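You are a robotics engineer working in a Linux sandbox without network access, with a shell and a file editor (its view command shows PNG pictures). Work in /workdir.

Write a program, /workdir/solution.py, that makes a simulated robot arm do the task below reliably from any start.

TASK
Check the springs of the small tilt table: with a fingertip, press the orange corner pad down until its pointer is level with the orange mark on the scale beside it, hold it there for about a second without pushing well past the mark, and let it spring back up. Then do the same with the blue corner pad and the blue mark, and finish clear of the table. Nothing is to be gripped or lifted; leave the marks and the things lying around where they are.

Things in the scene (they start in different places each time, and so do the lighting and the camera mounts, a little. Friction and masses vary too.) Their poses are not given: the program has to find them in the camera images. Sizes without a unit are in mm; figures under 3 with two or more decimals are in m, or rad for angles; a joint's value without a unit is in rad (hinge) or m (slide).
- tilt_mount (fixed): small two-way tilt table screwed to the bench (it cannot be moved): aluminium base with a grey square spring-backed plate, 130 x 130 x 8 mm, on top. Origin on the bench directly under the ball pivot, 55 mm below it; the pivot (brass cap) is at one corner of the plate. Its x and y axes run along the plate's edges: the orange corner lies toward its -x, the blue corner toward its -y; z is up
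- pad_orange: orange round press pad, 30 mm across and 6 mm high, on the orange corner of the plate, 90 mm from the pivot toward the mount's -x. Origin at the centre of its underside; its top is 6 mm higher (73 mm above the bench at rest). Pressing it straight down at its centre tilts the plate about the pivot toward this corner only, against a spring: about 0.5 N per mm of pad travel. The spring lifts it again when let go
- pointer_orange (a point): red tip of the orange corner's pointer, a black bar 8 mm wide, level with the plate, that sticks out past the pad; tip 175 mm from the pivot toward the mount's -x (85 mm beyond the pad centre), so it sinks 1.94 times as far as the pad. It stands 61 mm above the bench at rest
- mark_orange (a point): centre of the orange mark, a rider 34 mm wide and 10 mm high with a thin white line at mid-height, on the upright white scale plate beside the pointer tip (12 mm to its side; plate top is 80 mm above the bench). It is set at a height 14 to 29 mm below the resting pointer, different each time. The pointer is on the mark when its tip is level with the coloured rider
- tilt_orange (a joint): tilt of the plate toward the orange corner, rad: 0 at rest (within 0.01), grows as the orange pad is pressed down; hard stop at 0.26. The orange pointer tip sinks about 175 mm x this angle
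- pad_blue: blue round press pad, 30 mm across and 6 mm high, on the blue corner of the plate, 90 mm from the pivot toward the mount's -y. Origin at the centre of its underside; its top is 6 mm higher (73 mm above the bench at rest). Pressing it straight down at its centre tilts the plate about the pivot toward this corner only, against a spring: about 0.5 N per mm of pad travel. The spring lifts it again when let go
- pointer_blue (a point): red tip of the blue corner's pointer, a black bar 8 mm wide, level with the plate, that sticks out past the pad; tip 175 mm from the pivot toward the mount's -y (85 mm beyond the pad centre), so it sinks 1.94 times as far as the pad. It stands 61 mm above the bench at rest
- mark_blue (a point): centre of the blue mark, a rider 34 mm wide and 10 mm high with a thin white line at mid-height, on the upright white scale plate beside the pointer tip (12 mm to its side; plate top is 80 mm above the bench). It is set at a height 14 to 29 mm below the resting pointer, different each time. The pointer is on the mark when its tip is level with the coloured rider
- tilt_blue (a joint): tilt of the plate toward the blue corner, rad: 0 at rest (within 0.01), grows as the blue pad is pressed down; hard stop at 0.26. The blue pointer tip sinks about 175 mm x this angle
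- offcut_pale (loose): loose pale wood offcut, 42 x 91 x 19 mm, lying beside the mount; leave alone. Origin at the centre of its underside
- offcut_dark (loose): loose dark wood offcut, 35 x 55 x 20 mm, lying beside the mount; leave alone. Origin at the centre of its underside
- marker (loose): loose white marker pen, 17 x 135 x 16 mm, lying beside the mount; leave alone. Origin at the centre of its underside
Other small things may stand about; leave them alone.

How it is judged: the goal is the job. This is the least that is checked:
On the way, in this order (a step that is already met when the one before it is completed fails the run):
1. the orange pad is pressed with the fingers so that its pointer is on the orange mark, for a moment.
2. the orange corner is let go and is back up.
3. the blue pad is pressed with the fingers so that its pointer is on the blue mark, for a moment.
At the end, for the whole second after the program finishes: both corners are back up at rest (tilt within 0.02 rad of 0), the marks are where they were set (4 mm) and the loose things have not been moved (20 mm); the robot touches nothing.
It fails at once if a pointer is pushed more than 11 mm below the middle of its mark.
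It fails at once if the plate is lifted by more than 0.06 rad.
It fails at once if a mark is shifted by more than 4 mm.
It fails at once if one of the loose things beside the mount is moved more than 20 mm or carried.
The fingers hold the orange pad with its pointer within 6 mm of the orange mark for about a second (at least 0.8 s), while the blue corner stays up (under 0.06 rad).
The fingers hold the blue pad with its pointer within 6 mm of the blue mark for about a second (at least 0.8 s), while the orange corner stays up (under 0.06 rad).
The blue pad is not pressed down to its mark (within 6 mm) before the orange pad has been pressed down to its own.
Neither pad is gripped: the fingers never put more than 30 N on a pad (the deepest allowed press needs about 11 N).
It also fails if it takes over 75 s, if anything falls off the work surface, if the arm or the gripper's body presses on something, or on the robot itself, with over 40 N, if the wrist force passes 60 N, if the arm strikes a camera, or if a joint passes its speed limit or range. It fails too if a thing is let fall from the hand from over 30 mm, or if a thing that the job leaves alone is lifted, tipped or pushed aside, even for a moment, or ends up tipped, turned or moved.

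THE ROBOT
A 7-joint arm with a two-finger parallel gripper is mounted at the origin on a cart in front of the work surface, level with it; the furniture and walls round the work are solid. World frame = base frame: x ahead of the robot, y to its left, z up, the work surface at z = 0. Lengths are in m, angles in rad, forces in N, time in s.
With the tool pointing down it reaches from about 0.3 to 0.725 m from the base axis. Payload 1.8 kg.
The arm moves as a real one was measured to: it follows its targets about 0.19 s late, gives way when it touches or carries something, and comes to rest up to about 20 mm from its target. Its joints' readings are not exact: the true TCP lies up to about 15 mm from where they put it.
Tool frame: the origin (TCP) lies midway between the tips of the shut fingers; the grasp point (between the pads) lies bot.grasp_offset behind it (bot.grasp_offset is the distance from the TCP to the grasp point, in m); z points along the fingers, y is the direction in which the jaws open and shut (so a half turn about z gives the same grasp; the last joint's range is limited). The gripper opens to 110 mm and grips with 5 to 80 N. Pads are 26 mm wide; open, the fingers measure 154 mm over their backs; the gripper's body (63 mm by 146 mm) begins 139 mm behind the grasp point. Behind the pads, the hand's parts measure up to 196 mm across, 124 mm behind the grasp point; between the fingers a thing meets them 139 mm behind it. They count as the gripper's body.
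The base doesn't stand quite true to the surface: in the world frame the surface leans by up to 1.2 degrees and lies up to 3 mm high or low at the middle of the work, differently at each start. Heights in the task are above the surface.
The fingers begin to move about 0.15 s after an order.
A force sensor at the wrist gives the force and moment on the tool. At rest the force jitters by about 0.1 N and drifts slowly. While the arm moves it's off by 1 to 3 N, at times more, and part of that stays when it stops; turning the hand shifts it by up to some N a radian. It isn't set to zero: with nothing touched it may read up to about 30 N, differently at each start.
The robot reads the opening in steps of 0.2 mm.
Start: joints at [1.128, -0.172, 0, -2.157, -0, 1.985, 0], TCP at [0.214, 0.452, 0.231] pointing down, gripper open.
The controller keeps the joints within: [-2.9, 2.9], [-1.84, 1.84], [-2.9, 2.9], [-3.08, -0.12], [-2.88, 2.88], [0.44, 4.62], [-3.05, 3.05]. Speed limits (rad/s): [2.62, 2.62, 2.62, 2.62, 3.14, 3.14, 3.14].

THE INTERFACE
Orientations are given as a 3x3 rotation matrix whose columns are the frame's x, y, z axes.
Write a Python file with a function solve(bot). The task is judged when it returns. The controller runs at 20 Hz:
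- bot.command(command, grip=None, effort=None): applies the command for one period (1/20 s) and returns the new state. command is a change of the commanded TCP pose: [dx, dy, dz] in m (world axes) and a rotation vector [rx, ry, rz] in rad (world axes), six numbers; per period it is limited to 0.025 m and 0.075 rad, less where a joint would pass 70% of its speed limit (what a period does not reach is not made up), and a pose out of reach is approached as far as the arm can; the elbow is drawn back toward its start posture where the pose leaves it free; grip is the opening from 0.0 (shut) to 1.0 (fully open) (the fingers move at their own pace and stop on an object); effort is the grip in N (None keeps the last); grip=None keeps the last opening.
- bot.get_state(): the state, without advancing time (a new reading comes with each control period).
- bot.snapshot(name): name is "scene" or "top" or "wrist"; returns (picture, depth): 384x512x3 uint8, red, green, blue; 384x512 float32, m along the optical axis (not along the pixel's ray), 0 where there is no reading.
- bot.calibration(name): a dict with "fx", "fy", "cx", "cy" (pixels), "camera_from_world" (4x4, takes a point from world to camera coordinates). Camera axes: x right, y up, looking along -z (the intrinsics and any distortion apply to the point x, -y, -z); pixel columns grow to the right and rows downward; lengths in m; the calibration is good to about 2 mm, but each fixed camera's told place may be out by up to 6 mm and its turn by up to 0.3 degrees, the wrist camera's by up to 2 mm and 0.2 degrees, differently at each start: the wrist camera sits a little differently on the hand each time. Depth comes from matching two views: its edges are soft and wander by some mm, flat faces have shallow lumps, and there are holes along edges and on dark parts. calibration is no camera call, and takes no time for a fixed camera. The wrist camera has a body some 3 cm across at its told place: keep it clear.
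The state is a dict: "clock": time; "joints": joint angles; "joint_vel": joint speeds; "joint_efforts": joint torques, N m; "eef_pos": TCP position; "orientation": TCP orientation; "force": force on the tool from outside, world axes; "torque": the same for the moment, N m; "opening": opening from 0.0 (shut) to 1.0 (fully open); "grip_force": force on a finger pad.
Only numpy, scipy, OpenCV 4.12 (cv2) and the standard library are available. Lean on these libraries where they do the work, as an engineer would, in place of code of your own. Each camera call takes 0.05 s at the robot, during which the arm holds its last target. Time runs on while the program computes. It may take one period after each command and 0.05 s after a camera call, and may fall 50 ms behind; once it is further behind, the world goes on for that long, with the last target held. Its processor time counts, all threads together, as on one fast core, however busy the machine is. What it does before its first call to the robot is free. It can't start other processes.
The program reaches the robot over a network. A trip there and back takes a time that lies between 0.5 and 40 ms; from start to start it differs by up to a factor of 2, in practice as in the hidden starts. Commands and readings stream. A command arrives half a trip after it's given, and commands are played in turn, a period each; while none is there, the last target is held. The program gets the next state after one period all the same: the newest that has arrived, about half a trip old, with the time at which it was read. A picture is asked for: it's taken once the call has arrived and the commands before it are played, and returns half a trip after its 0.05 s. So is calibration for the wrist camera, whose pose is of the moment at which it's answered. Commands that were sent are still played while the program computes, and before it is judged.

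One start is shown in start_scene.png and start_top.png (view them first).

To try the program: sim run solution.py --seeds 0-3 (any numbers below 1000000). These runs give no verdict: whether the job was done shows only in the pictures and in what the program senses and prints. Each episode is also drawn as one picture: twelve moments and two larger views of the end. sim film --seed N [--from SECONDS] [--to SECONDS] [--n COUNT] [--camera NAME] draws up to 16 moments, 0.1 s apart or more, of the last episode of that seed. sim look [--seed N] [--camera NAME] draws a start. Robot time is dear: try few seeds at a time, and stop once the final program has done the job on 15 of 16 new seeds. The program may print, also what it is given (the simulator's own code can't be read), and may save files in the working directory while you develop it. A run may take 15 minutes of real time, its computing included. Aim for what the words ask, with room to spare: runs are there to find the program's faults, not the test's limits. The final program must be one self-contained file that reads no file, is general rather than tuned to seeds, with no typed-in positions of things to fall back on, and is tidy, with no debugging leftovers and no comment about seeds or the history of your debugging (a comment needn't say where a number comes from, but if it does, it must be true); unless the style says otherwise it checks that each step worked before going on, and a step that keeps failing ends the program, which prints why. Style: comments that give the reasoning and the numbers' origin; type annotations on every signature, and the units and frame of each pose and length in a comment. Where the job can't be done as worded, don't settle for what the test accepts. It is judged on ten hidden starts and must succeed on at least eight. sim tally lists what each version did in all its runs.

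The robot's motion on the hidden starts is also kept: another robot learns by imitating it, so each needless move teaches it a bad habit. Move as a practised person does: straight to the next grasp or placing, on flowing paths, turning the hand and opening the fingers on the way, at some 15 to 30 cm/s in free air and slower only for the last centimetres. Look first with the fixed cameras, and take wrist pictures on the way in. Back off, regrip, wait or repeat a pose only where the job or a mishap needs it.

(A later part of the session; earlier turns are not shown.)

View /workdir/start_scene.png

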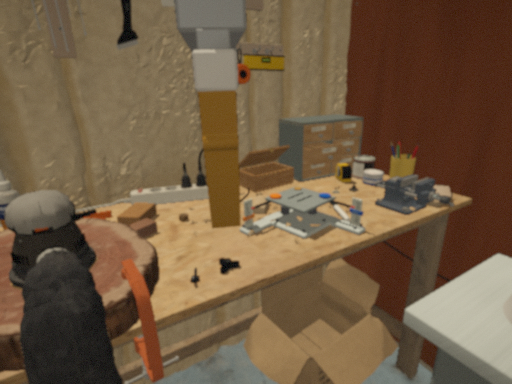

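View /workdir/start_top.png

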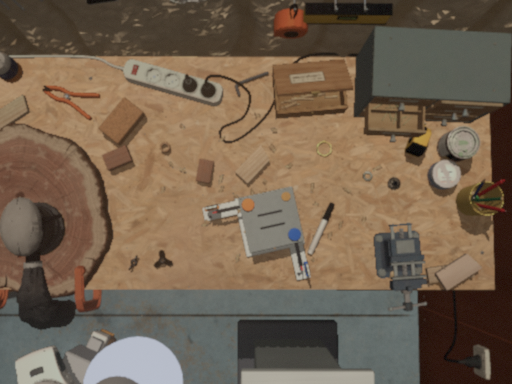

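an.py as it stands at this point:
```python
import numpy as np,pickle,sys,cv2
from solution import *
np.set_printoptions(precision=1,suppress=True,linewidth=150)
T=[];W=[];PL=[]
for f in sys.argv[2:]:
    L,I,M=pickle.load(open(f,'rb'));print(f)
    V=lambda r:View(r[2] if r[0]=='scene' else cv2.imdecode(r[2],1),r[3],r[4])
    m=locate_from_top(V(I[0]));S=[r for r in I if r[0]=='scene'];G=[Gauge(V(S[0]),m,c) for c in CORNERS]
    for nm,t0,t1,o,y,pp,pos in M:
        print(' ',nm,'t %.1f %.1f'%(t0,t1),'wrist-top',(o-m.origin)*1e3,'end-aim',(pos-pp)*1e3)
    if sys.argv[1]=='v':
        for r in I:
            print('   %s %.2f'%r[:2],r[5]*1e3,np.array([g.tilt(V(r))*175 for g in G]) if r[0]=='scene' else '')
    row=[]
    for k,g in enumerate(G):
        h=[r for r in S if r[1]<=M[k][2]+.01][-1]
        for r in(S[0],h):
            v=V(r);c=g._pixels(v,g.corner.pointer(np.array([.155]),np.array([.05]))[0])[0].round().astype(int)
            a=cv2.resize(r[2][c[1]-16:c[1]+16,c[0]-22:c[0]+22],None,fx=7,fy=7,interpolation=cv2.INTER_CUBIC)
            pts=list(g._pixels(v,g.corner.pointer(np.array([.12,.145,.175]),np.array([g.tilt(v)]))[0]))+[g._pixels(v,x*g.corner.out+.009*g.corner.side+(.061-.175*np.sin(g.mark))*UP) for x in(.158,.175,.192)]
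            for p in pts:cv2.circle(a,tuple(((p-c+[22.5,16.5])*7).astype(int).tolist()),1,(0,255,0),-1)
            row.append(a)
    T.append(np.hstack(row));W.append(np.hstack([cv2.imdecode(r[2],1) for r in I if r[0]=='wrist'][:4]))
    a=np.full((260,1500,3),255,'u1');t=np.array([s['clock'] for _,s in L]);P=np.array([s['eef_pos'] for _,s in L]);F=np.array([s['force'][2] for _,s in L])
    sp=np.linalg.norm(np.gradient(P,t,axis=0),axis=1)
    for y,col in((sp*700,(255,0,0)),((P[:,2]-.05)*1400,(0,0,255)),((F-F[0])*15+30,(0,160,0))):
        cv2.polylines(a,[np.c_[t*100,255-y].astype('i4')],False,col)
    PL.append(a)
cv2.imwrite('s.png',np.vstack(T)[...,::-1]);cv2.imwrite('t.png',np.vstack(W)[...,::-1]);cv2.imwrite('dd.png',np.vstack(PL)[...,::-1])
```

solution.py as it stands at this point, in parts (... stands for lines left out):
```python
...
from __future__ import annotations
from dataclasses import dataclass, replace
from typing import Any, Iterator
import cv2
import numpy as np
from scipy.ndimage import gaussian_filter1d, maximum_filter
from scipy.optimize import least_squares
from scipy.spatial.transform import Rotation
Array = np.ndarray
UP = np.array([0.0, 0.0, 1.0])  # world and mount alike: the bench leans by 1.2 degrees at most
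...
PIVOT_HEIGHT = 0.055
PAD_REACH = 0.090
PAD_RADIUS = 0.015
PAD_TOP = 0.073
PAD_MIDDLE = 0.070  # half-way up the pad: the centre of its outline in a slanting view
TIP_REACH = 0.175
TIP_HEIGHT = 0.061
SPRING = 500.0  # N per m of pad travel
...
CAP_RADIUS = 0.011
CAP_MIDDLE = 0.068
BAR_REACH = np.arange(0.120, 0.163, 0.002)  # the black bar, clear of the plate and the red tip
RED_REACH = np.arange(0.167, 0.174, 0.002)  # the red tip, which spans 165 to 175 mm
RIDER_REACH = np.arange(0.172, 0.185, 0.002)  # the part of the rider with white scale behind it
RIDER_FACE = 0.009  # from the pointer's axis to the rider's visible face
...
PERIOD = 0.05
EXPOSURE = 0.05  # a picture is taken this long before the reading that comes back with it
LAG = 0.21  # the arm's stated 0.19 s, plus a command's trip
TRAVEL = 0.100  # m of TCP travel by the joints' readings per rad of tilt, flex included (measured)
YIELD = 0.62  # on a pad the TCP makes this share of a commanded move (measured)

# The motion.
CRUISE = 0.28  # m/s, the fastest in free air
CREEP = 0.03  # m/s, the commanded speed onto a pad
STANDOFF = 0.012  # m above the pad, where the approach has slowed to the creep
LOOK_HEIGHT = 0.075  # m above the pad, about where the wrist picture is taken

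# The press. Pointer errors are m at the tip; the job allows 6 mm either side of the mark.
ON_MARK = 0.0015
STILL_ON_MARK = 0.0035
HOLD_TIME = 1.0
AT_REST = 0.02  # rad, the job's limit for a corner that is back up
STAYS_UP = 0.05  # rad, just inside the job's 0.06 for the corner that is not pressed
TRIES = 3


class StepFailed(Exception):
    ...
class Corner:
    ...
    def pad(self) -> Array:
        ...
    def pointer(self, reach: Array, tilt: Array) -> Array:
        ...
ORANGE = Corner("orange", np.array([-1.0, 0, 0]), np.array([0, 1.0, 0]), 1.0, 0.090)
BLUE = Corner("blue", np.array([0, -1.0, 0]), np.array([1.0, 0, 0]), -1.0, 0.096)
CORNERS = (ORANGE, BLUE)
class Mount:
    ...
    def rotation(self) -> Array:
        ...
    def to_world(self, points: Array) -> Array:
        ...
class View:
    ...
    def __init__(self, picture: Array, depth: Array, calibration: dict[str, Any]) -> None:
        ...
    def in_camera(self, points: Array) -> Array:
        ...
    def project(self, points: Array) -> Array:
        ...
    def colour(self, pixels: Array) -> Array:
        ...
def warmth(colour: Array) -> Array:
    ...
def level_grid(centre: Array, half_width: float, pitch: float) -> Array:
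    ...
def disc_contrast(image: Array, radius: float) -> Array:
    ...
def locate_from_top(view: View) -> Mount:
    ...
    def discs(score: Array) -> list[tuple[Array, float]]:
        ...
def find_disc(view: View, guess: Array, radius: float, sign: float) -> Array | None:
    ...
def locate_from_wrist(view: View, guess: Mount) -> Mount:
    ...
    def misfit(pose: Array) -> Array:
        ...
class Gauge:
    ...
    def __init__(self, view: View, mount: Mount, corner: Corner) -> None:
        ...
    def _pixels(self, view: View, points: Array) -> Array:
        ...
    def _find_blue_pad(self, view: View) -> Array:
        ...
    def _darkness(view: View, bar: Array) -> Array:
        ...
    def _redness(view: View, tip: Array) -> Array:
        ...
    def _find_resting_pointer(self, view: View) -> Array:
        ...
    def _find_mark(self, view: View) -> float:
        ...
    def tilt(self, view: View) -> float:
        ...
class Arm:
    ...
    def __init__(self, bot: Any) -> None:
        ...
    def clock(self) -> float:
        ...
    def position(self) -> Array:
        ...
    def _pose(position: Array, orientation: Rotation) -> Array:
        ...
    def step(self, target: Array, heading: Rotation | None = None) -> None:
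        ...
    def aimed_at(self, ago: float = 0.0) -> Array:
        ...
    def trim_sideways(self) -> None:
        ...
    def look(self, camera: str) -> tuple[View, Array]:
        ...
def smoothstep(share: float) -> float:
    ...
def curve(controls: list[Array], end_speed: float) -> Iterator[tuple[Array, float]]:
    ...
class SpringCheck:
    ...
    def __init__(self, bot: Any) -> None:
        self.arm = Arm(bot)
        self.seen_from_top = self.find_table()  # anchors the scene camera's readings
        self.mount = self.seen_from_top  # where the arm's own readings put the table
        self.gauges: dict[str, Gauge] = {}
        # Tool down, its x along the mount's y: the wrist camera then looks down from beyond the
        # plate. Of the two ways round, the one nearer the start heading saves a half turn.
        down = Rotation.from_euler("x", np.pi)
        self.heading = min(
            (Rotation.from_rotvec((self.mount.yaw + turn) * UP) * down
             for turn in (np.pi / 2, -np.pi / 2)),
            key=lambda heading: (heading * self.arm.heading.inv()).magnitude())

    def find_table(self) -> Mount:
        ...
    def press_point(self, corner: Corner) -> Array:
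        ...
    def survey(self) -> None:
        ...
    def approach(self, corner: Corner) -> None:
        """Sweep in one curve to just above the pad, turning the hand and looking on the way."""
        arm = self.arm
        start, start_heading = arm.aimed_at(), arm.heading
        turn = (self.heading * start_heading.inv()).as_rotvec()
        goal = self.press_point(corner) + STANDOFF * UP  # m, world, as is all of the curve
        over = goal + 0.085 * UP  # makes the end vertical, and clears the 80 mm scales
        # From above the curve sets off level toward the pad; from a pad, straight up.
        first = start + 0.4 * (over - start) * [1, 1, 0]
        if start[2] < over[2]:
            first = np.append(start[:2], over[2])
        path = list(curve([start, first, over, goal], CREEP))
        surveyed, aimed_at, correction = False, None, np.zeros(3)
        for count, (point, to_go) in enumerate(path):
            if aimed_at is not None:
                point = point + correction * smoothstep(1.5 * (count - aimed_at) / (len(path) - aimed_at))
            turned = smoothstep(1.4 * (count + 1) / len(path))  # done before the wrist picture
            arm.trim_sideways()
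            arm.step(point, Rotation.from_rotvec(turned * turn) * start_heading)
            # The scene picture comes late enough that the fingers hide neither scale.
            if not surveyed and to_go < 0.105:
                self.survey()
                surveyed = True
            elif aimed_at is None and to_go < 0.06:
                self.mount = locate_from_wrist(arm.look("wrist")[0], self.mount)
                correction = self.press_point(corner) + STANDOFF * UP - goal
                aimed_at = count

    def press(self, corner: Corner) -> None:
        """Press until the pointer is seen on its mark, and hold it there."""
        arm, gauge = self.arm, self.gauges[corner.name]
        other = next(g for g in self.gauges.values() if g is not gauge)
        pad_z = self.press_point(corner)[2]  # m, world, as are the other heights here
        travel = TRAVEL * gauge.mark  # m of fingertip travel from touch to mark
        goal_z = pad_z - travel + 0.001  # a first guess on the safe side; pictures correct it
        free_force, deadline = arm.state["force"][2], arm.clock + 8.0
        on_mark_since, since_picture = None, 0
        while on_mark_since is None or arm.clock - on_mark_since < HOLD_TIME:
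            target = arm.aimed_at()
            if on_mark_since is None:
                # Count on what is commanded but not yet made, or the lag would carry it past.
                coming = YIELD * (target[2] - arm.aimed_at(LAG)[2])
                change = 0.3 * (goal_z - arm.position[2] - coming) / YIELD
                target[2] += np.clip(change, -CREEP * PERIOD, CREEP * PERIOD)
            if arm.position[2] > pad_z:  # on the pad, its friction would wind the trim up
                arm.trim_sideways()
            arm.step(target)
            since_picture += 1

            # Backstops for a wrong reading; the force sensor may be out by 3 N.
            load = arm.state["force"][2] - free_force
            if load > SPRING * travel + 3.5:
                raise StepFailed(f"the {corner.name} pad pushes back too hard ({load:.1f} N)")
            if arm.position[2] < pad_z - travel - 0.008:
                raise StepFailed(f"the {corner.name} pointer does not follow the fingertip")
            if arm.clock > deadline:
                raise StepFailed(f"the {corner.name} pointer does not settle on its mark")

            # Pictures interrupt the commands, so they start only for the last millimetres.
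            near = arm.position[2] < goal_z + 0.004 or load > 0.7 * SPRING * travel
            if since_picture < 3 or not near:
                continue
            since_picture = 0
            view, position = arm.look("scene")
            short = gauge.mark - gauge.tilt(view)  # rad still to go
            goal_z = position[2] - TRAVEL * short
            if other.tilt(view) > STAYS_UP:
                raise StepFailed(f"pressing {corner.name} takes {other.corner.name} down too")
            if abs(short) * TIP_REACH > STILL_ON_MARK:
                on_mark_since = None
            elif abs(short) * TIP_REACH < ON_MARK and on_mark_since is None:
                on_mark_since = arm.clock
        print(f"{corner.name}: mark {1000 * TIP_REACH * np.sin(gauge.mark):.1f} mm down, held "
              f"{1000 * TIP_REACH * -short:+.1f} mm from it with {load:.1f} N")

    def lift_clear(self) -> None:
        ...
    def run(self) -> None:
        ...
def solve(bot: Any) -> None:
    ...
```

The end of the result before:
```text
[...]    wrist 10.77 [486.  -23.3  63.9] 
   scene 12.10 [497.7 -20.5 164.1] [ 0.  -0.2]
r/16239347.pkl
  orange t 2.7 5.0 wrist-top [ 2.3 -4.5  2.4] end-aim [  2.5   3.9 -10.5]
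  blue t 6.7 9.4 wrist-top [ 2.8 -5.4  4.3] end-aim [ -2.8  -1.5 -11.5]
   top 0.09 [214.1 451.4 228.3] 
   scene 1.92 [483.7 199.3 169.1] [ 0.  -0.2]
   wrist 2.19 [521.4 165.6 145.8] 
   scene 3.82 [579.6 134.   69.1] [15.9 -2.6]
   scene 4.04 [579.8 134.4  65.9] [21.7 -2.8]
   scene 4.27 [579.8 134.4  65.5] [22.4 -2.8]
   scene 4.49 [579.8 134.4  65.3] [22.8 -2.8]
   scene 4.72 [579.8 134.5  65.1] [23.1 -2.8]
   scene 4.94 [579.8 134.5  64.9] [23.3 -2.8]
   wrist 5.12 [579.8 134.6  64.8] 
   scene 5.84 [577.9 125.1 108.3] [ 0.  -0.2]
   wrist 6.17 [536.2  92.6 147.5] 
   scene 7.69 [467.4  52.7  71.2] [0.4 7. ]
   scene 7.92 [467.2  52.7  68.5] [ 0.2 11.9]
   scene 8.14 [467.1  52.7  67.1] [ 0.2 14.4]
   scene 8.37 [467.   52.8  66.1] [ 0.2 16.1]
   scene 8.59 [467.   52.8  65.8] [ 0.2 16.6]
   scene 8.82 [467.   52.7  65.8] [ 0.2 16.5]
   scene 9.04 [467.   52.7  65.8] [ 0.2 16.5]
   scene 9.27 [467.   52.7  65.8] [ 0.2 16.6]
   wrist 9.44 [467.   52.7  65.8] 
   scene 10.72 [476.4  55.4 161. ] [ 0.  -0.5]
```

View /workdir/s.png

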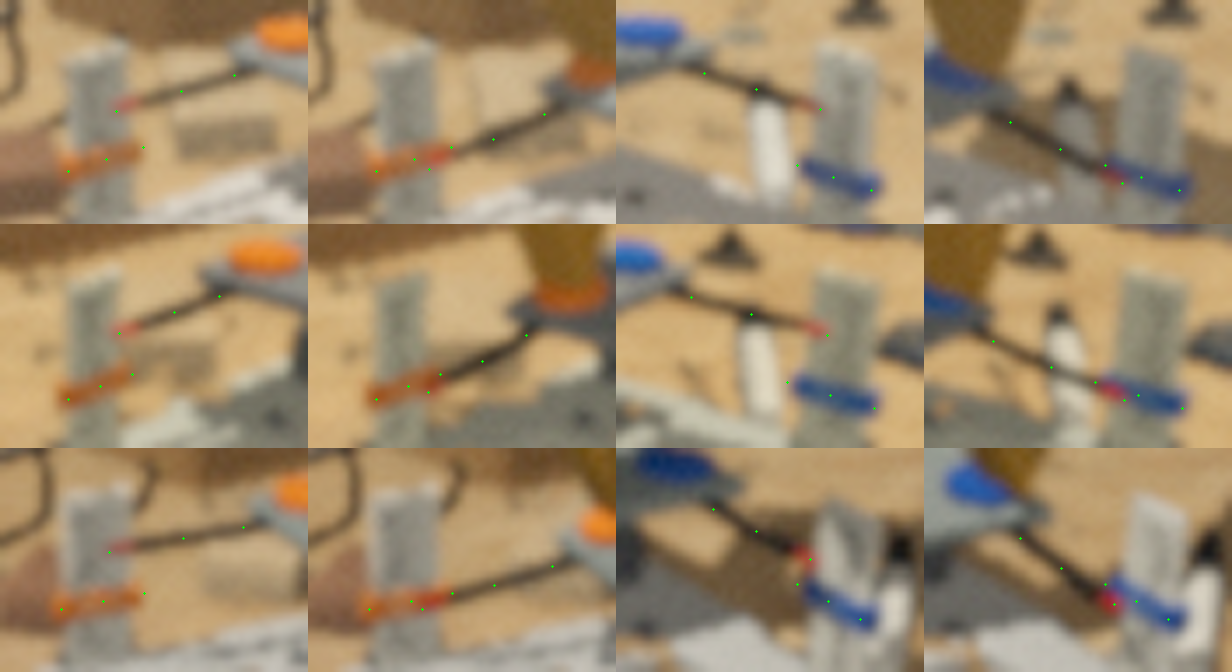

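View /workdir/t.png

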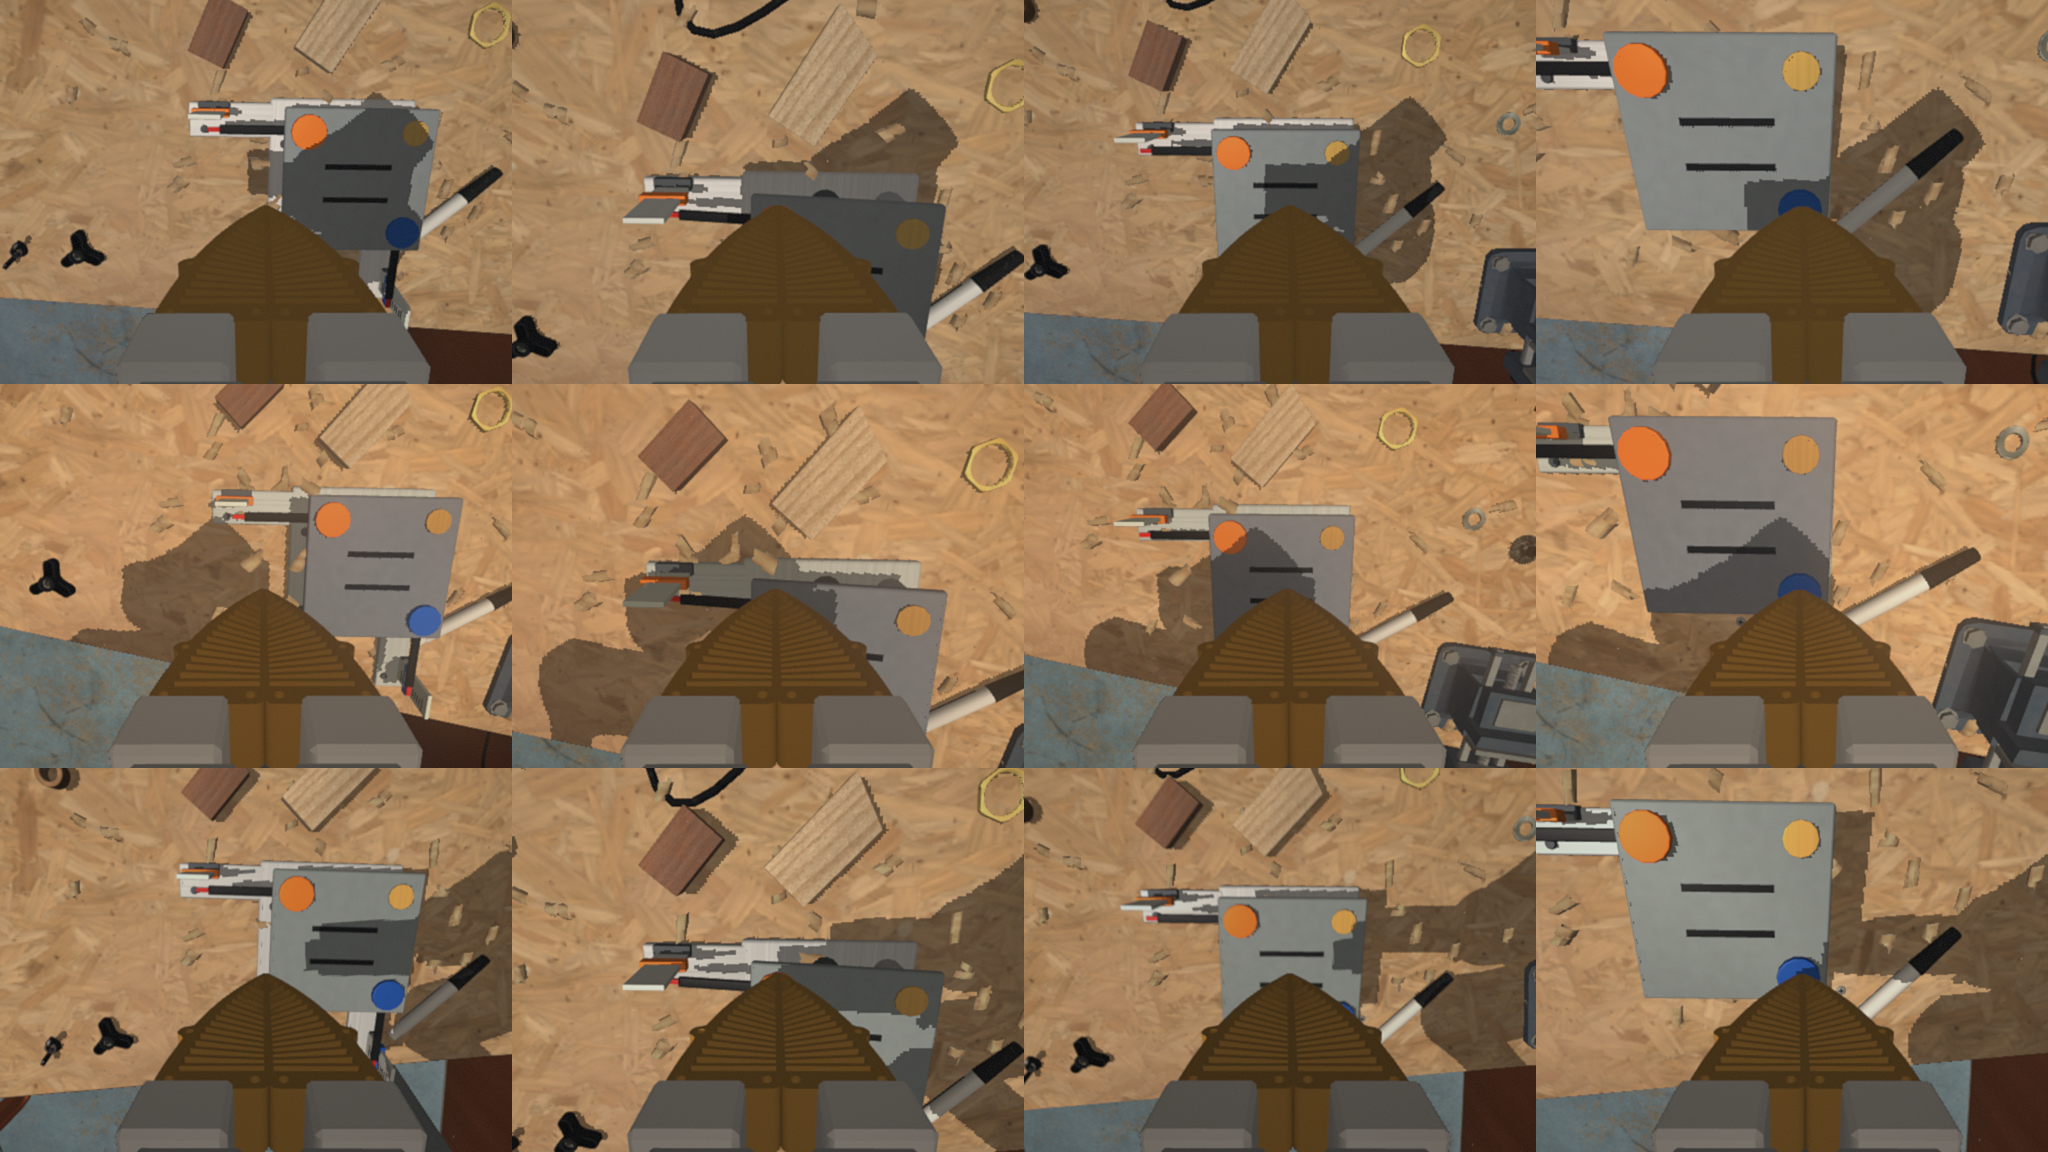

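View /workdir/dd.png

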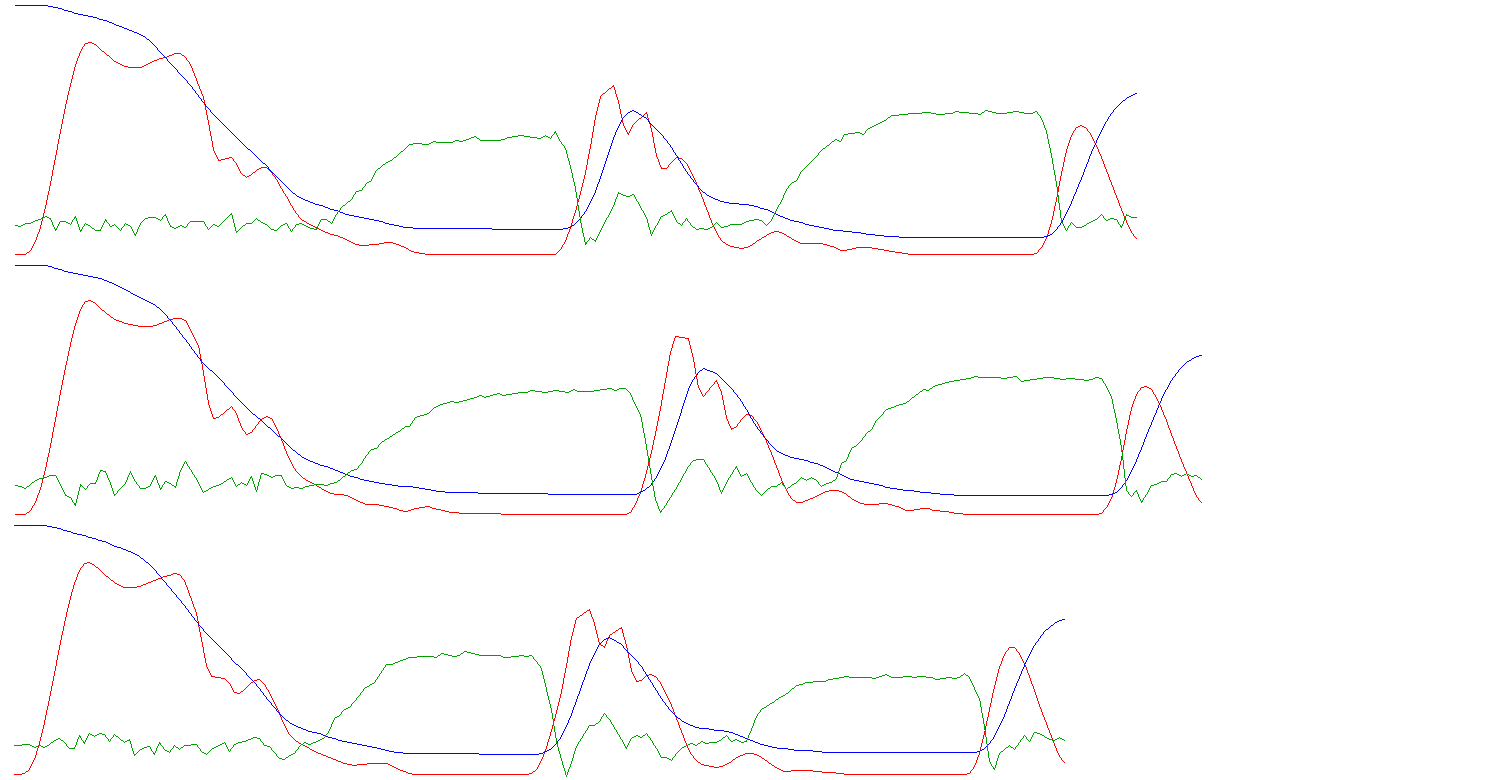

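```bash
cd /workdir; python3 - <<'E'
s=open('solution.py').read()
def rep(a,b):
    global s
    assert s.count(a)==1,a
    s=s.replace(a,b)
rep("LOOK_HEIGHT = 0.075  # m above the pad, about where the wrist picture is taken\n",
"""WRIST_LOOK = 0.060  # m of path still to go: the whole plate shows, with room left to correct
SCENE_LOOK = 0.022  # m of path still to go: the fingers hide no scale, a released corner is still
""")
rep("CREEP = 0.03 ","CREEP = 0.035 ")
rep("ON_MARK = 0.0015\nSTILL_ON_MARK = 0.0035\n","ON_MARK = 0.003  # the hold counts within this; the other half is left for errors of reading\nDEAD_ON = 0.0015  # the push ends within this, as the arm then creeps on by a millimetre or two\n")
rep("goal + 0.085 * UP","goal + 0.07 * UP")
rep("""        surveyed, aimed_at, correction = False, None, np.zeros(3)
        for count, (point, to_go) in enumerate(path):
            if aimed_at is not None:
                point = point + correction * smoothstep(1.5 * (count - aimed_at) / (len(path) - aimed_at))
""","""        surveyed, looked, correction = False, None, np.zeros(3)
        for count, (point, to_go) in enumerate(path):
            if looked is not None:  # blend the correction in over two thirds of what is left
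                point = point + correction * smoothstep(1.5 * (count - looked) / (len(path) - looked))
""")
rep("""            # The scene picture comes late enough that the fingers hide neither scale.
            if not surveyed and to_go < 0.105:
                self.survey()
                surveyed = True
            elif aimed_at is None and to_go < 0.06:
""","""            # A picture holds up the commands for a moment, so both fall in the braking.
            if looked is None and to_go < WRIST_LOOK:
""")
rep("""                aimed_at = count
""","""                looked = count
            elif not surveyed and to_go < SCENE_LOOK:
                self.survey()
                surveyed = True
""")
rep("""        goal_z = pad_z - travel + 0.001  # a first guess on the safe side; pictures correct it""",
"""        # The wrist camera gives pad_z to some 4 mm: start short, and let the pictures correct it.
        goal_z = pad_z - travel + 0.002""")
rep("on_mark_since, since_picture = None, 0","pushing, on_mark_since, since_picture = True, None, 0")
rep("""            if on_mark_since is None:
                # Count""","""            if pushing:
                # Count""")
rep("pad_z - travel - 0.008","pad_z - travel - 0.012")
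rep("goal_z + 0.004 or load > 0.7","goal_z + 0.003 or load > 0.55")
rep("""            if abs(short) * TIP_REACH > STILL_ON_MARK:
                on_mark_since = None
            elif abs(short) * TIP_REACH < ON_MARK and on_mark_since is None:
                on_mark_since = arm.clock
""","""            error = abs(short) * TIP_REACH
            if error > ON_MARK:
                pushing, on_mark_since = True, None
            elif on_mark_since is None:
                on_mark_since = arm.clock
            if error < DEAD_ON:
                pushing = False
""")
rep("""        # Tool down, its x along the mount's y: the wrist camera then looks down from beyond the
        # plate. Of the two ways round, the one nearer the start heading saves a half turn.""",
"""        # Tool down with its x, the fingertip's edge, along the mount's y (world frame); of the two
        # ways round, the one nearer the start heading.""")
open('solution.py','w').write(s)
s=open('an.py').read()
s=s.replace("    row=[]\n","""    row=[]
    tl=np.arange(-.06,.26,.001)
    for k,g in enumerate(G):
        ms=[]
        for r in S:
            d=gaussian_filter1d(g._darkness(V(r),g._pixels(V(r),g.corner.pointer(BAR_REACH,tl))),5);i=d.argmax();ms.append((d[i],d[abs(tl-tl[i])>.03].max()))
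        ms=np.array(ms);tt=np.array([[r[1],g.tilt(V(r))*175] for r in S]);
        print('  ',g.corner.name,'minpeak %.2f max2nd/peak %.2f'%(ms[:,0].min(),(ms[:,1]/ms[:,0]).max()),'pad',g._find_blue_pad(V(S[0])),'fine',g.shift-g._find_blue_pad(V(S[0])),'mark %.1f'%(g.mark*175),tt[:,1])
""").replace("[:4]","[:2]").replace("np.vstack(W)[...,::-1]","np.vstack([np.hstack(W[i:i+2]) for i in range(0,len(W)-1,2)])[...,::-1]")
open('an.py','w').write(s)
E
rm r/*; (cat solution.py; echo EXTRA=0; cat tail.py) > dbg.py; sim run dbg.py --seeds 3-8 | grep -v drawn; python3 an.py q r/*.pkl
```

View /workdir/s.png

View /workdir/t.png

View /workdir/dd.png

```text
seed 3: ran (11.91 s, 0.08 s of it while the program computed)
  peaks (forces smoothed over 0.04 s; joint_speed as a share of its limit): {'wrist_N': 6.26, 'joint_speed': 0.25}
  printed:
    orange: mark 16.4 mm down, held +0.4 mm from it with 4.7 N
    blue: mark 22.8 mm down, held -0.8 mm from it with 5.9 N
    both springs checked; both corners are back up
    r/16359565.pkl
seed 4: ran (11.32 s, 0.06 s of it while the program computed)
  peaks (forces smoothed over 0.04 s; joint_speed as a share of its limit): {'wrist_N': 5.55, 'joint_speed': 0.27}
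  printed:
    orange: mark 20.8 mm down, held -0.0 mm from it with 4.8 N
    blue: mark 20.2 mm down, held -1.2 mm from it with 5.3 N
    both springs checked; both corners are back up
    r/16361564.pkl
seed 5: ran (11.15 s, 0.05 s of it while the program computed)
  peaks (forces smoothed over 0.04 s; joint_speed as a share of its limit): {'wrist_N': 5.72, 'joint_speed': 0.25}
  printed:
    orange: mark 17.1 mm down, held -0.5 mm from it with 3.7 N
    blue: mark 18.5 mm down, held +1.2 mm from it with 4.8 N
    both springs checked; both corners are back up
    r/16362114.pkl
seed 6: ran (11.67 s, 0.06 s of it while the program computed)
  peaks (forces smoothed over 0.04 s; joint_speed as a share of its limit): {'wrist_N': 7.15, 'joint_speed': 0.23}
  printed:
    orange: mark 25.3 mm down, held -0.2 mm from it with 6.5 N
    blue: mark 14.5 mm down, held -0.5 mm from it with 3.7 N
    both springs checked; both corners are back up
    r/16362955.pkl
seed 7: ran (11.79 s, 0.07 s of it while the program computed)
  peaks (forces smoothed over 0.04 s; joint_speed as a share of its limit): {'wrist_N': 4.57, 'joint_speed': 0.32}
  printed:
    orange: mark 11.8 mm down, held -0.3 mm from it with 2.1 N
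    blue: mark 18.5 mm down, held -0.2 mm from it with 4.6 N
    both springs checked; both corners are back up
    r/16385423.pkl
seed 8: ran (11.93 s, 0.06 s of it while the program computed)
  peaks (forces smoothed over 0.04 s; joint_speed as a share of its limit): {'wrist_N': 6.95, 'joint_speed': 0.2}
  printed:
    orange: mark 15.6 mm down, held -0.0 mm from it with 3.8 N
    blue: mark 25.9 mm down, held -1.0 mm from it with 6.2 N
    both springs checked; both corners are back up
    r/16399965.pkl
6 run
r/16359565.pkl
  orange t 2.6 5.0 wrist-top [8.1 2.2 1.7] end-aim [ 3.4  3.2 -8.6]
  blue t 6.5 9.2 wrist-top [9.5 2.3 3.5] end-aim [ -3.1  -2.6 -17. ]
   orange minpeak 0.43 max2nd/peak 0.27 pad [-2.9  2. ] fine [-0.2 -0.8] mark 16.4 [ 0.   9.5 11.4 14.  15.8 16.5 16.5 16.8 16.8 -0.2  0.2  0.2  0.   0.2  0.2  0.2  0.2  0.2 -0.2]
   blue minpeak 0.30 max2nd/peak 0.52 pad [-2.9  2. ] fine [0.  0.9] mark 22.9 [ 0.  -1.4 -1.6 -1.7 -1.7 -1.7 -1.7 -1.7 -1.7 -0.2  7.  12.1 16.8 21.2 22.1 22.1 22.1 22.1 -0.2]
r/16361564.pkl
  orange t 2.5 5.0 wrist-top [14.4 -3.   9.1] end-aim [  3.2   4.1 -12.1]
  blue t 6.5 8.7 wrist-top [15.5 -3.7  8.2] end-aim [-3.7 -2.6 -9.5]
   orange minpeak 0.33 max2nd/peak 0.44 pad [-1.  -2.6] fine [0.2 0.7] mark 20.8 [-0.2 13.1 15.4 18.  19.8 20.1 20.5 20.8 -0.3  0.  -0.2 -0.2 -0.3 -0.3 -0.3 -0.3]
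   blue minpeak 0.43 max2nd/peak 0.16 pad [-1.  -2.6] fine [ 0.2 -0.6] mark 20.2 [-0.2 -1.  -1.  -1.2 -1.4 -1.4 -1.4 -1.2 -0.2 10.5 17.3 18.9 19.1 19.3 19.1  0.5]
r/16362114.pkl
  orange t 2.5 4.6 wrist-top [10.9 -2.4  2.6] end-aim [ 3.3  3.3 -6.1]
  blue t 6.1 8.5 wrist-top [12.1 -2.4  3.9] end-aim [ -3.9  -3.3 -12.2]
   orange minpeak 0.42 max2nd/peak 0.20 pad [-2.2  0. ] fine [-0.2 -0.8] mark 17.1 [ 0.2 12.4 15.6 15.8 16.3 16.5 16.6  0.2  0.5  0.4  0.4  0.2  0.2  0.2  0.4  0.2]
   blue minpeak 0.36 max2nd/peak 0.22 pad [-2.2  0. ] fine [0.2 0.4] mark 18.5 [-0.2 -1.7 -2.1 -1.9 -1.9 -1.9 -1.7  0.   8.4 11.7 15.8 19.3 19.8 19.8 19.8 -0.2]
r/16362955.pkl
  orange t 2.4 5.2 wrist-top [ 8.5  0.4 11.4] end-aim [  2.5   4.8 -17.2]
  blue t 6.7 9.0 wrist-top [ 8.9 -1.9 11. ] end-aim [ -4.   -3.4 -10.5]
   orange minpeak 0.44 max2nd/peak 0.18 pad [-2.1 -2.3] fine [-0.1 -0.4] mark 25.4 [ 0.2 13.  15.4 19.8 23.5 24.3 24.9 25.  25.2  0.2  0.4  0.2  0.4  0.2  0.2  0.2  0.4  0.2]
   blue minpeak 0.43 max2nd/peak 0.15 pad [-2.1 -2.3] fine [-0.4 -0.5] mark 14.5 [ 0.2 -1.4 -1.4 -1.7 -1.9 -1.9 -1.9 -1.9 -1.9  0.   3.3  7.  11.9 14.2 14.  14.  14.   0. ]
r/16385423.pkl
  orange t 2.6 4.6 wrist-top [ 6.7 -0.7  7.9] end-aim [ 3.2  5.4 -4.7]
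  blue t 6.1 9.1 wrist-top [ 7.2 -0.6  9.1] end-aim [ -3.8  -0.7 -12.8]
   orange minpeak 0.36 max2nd/peak 0.27 pad [1.  1.5] fine [-0.  -1.2] mark 11.8 [ 0.   8.8  9.6 10.  10.7 11.4 11.6  0.   0.   0.   0.   0.   0.2  0.2  0.2  0.2  0.2  0. ]
   blue minpeak 0.29 max2nd/peak 0.29 pad [1.  1.5] fine [-0.7 -0.6] mark 18.5 [ 0.  -0.2 -0.2 -0.2 -0.2  0.   0.  -0.2  8.1 11.7 13.5 15.4 17.  17.7 17.9 18.  18.4 -0.5]
r/16399965.pkl
  orange t 2.6 4.9 wrist-top [ 9.2 -0.8  8. ] end-aim [  3.    3.8 -10.9]
  blue t 6.4 9.2 wrist-top [ 9.2 -3.6  7. ] end-aim [ -3.5  -2.7 -16.8]
   orange minpeak 0.40 max2nd/peak 0.20 pad [-1.4 -1.1] fine [-0.5 -0.3] mark 15.6 [ 0.2  6.   8.9 13.  14.7 15.1 15.2 15.6  0.2  0.7  0.7  0.9  1.1  1.1  1.1  1.1  1.1  0.2]
   blue minpeak 0.35 max2nd/peak 0.23 pad [-1.4 -1.1] fine [-0.4 -0.4] mark 26.0 [ 0.  -0.9 -1.4 -1.6 -1.7 -1.9 -1.7 -1.7  0.  14.9 17.5 21.9 24.5 24.9 25.  25.  25.   0.2]
```

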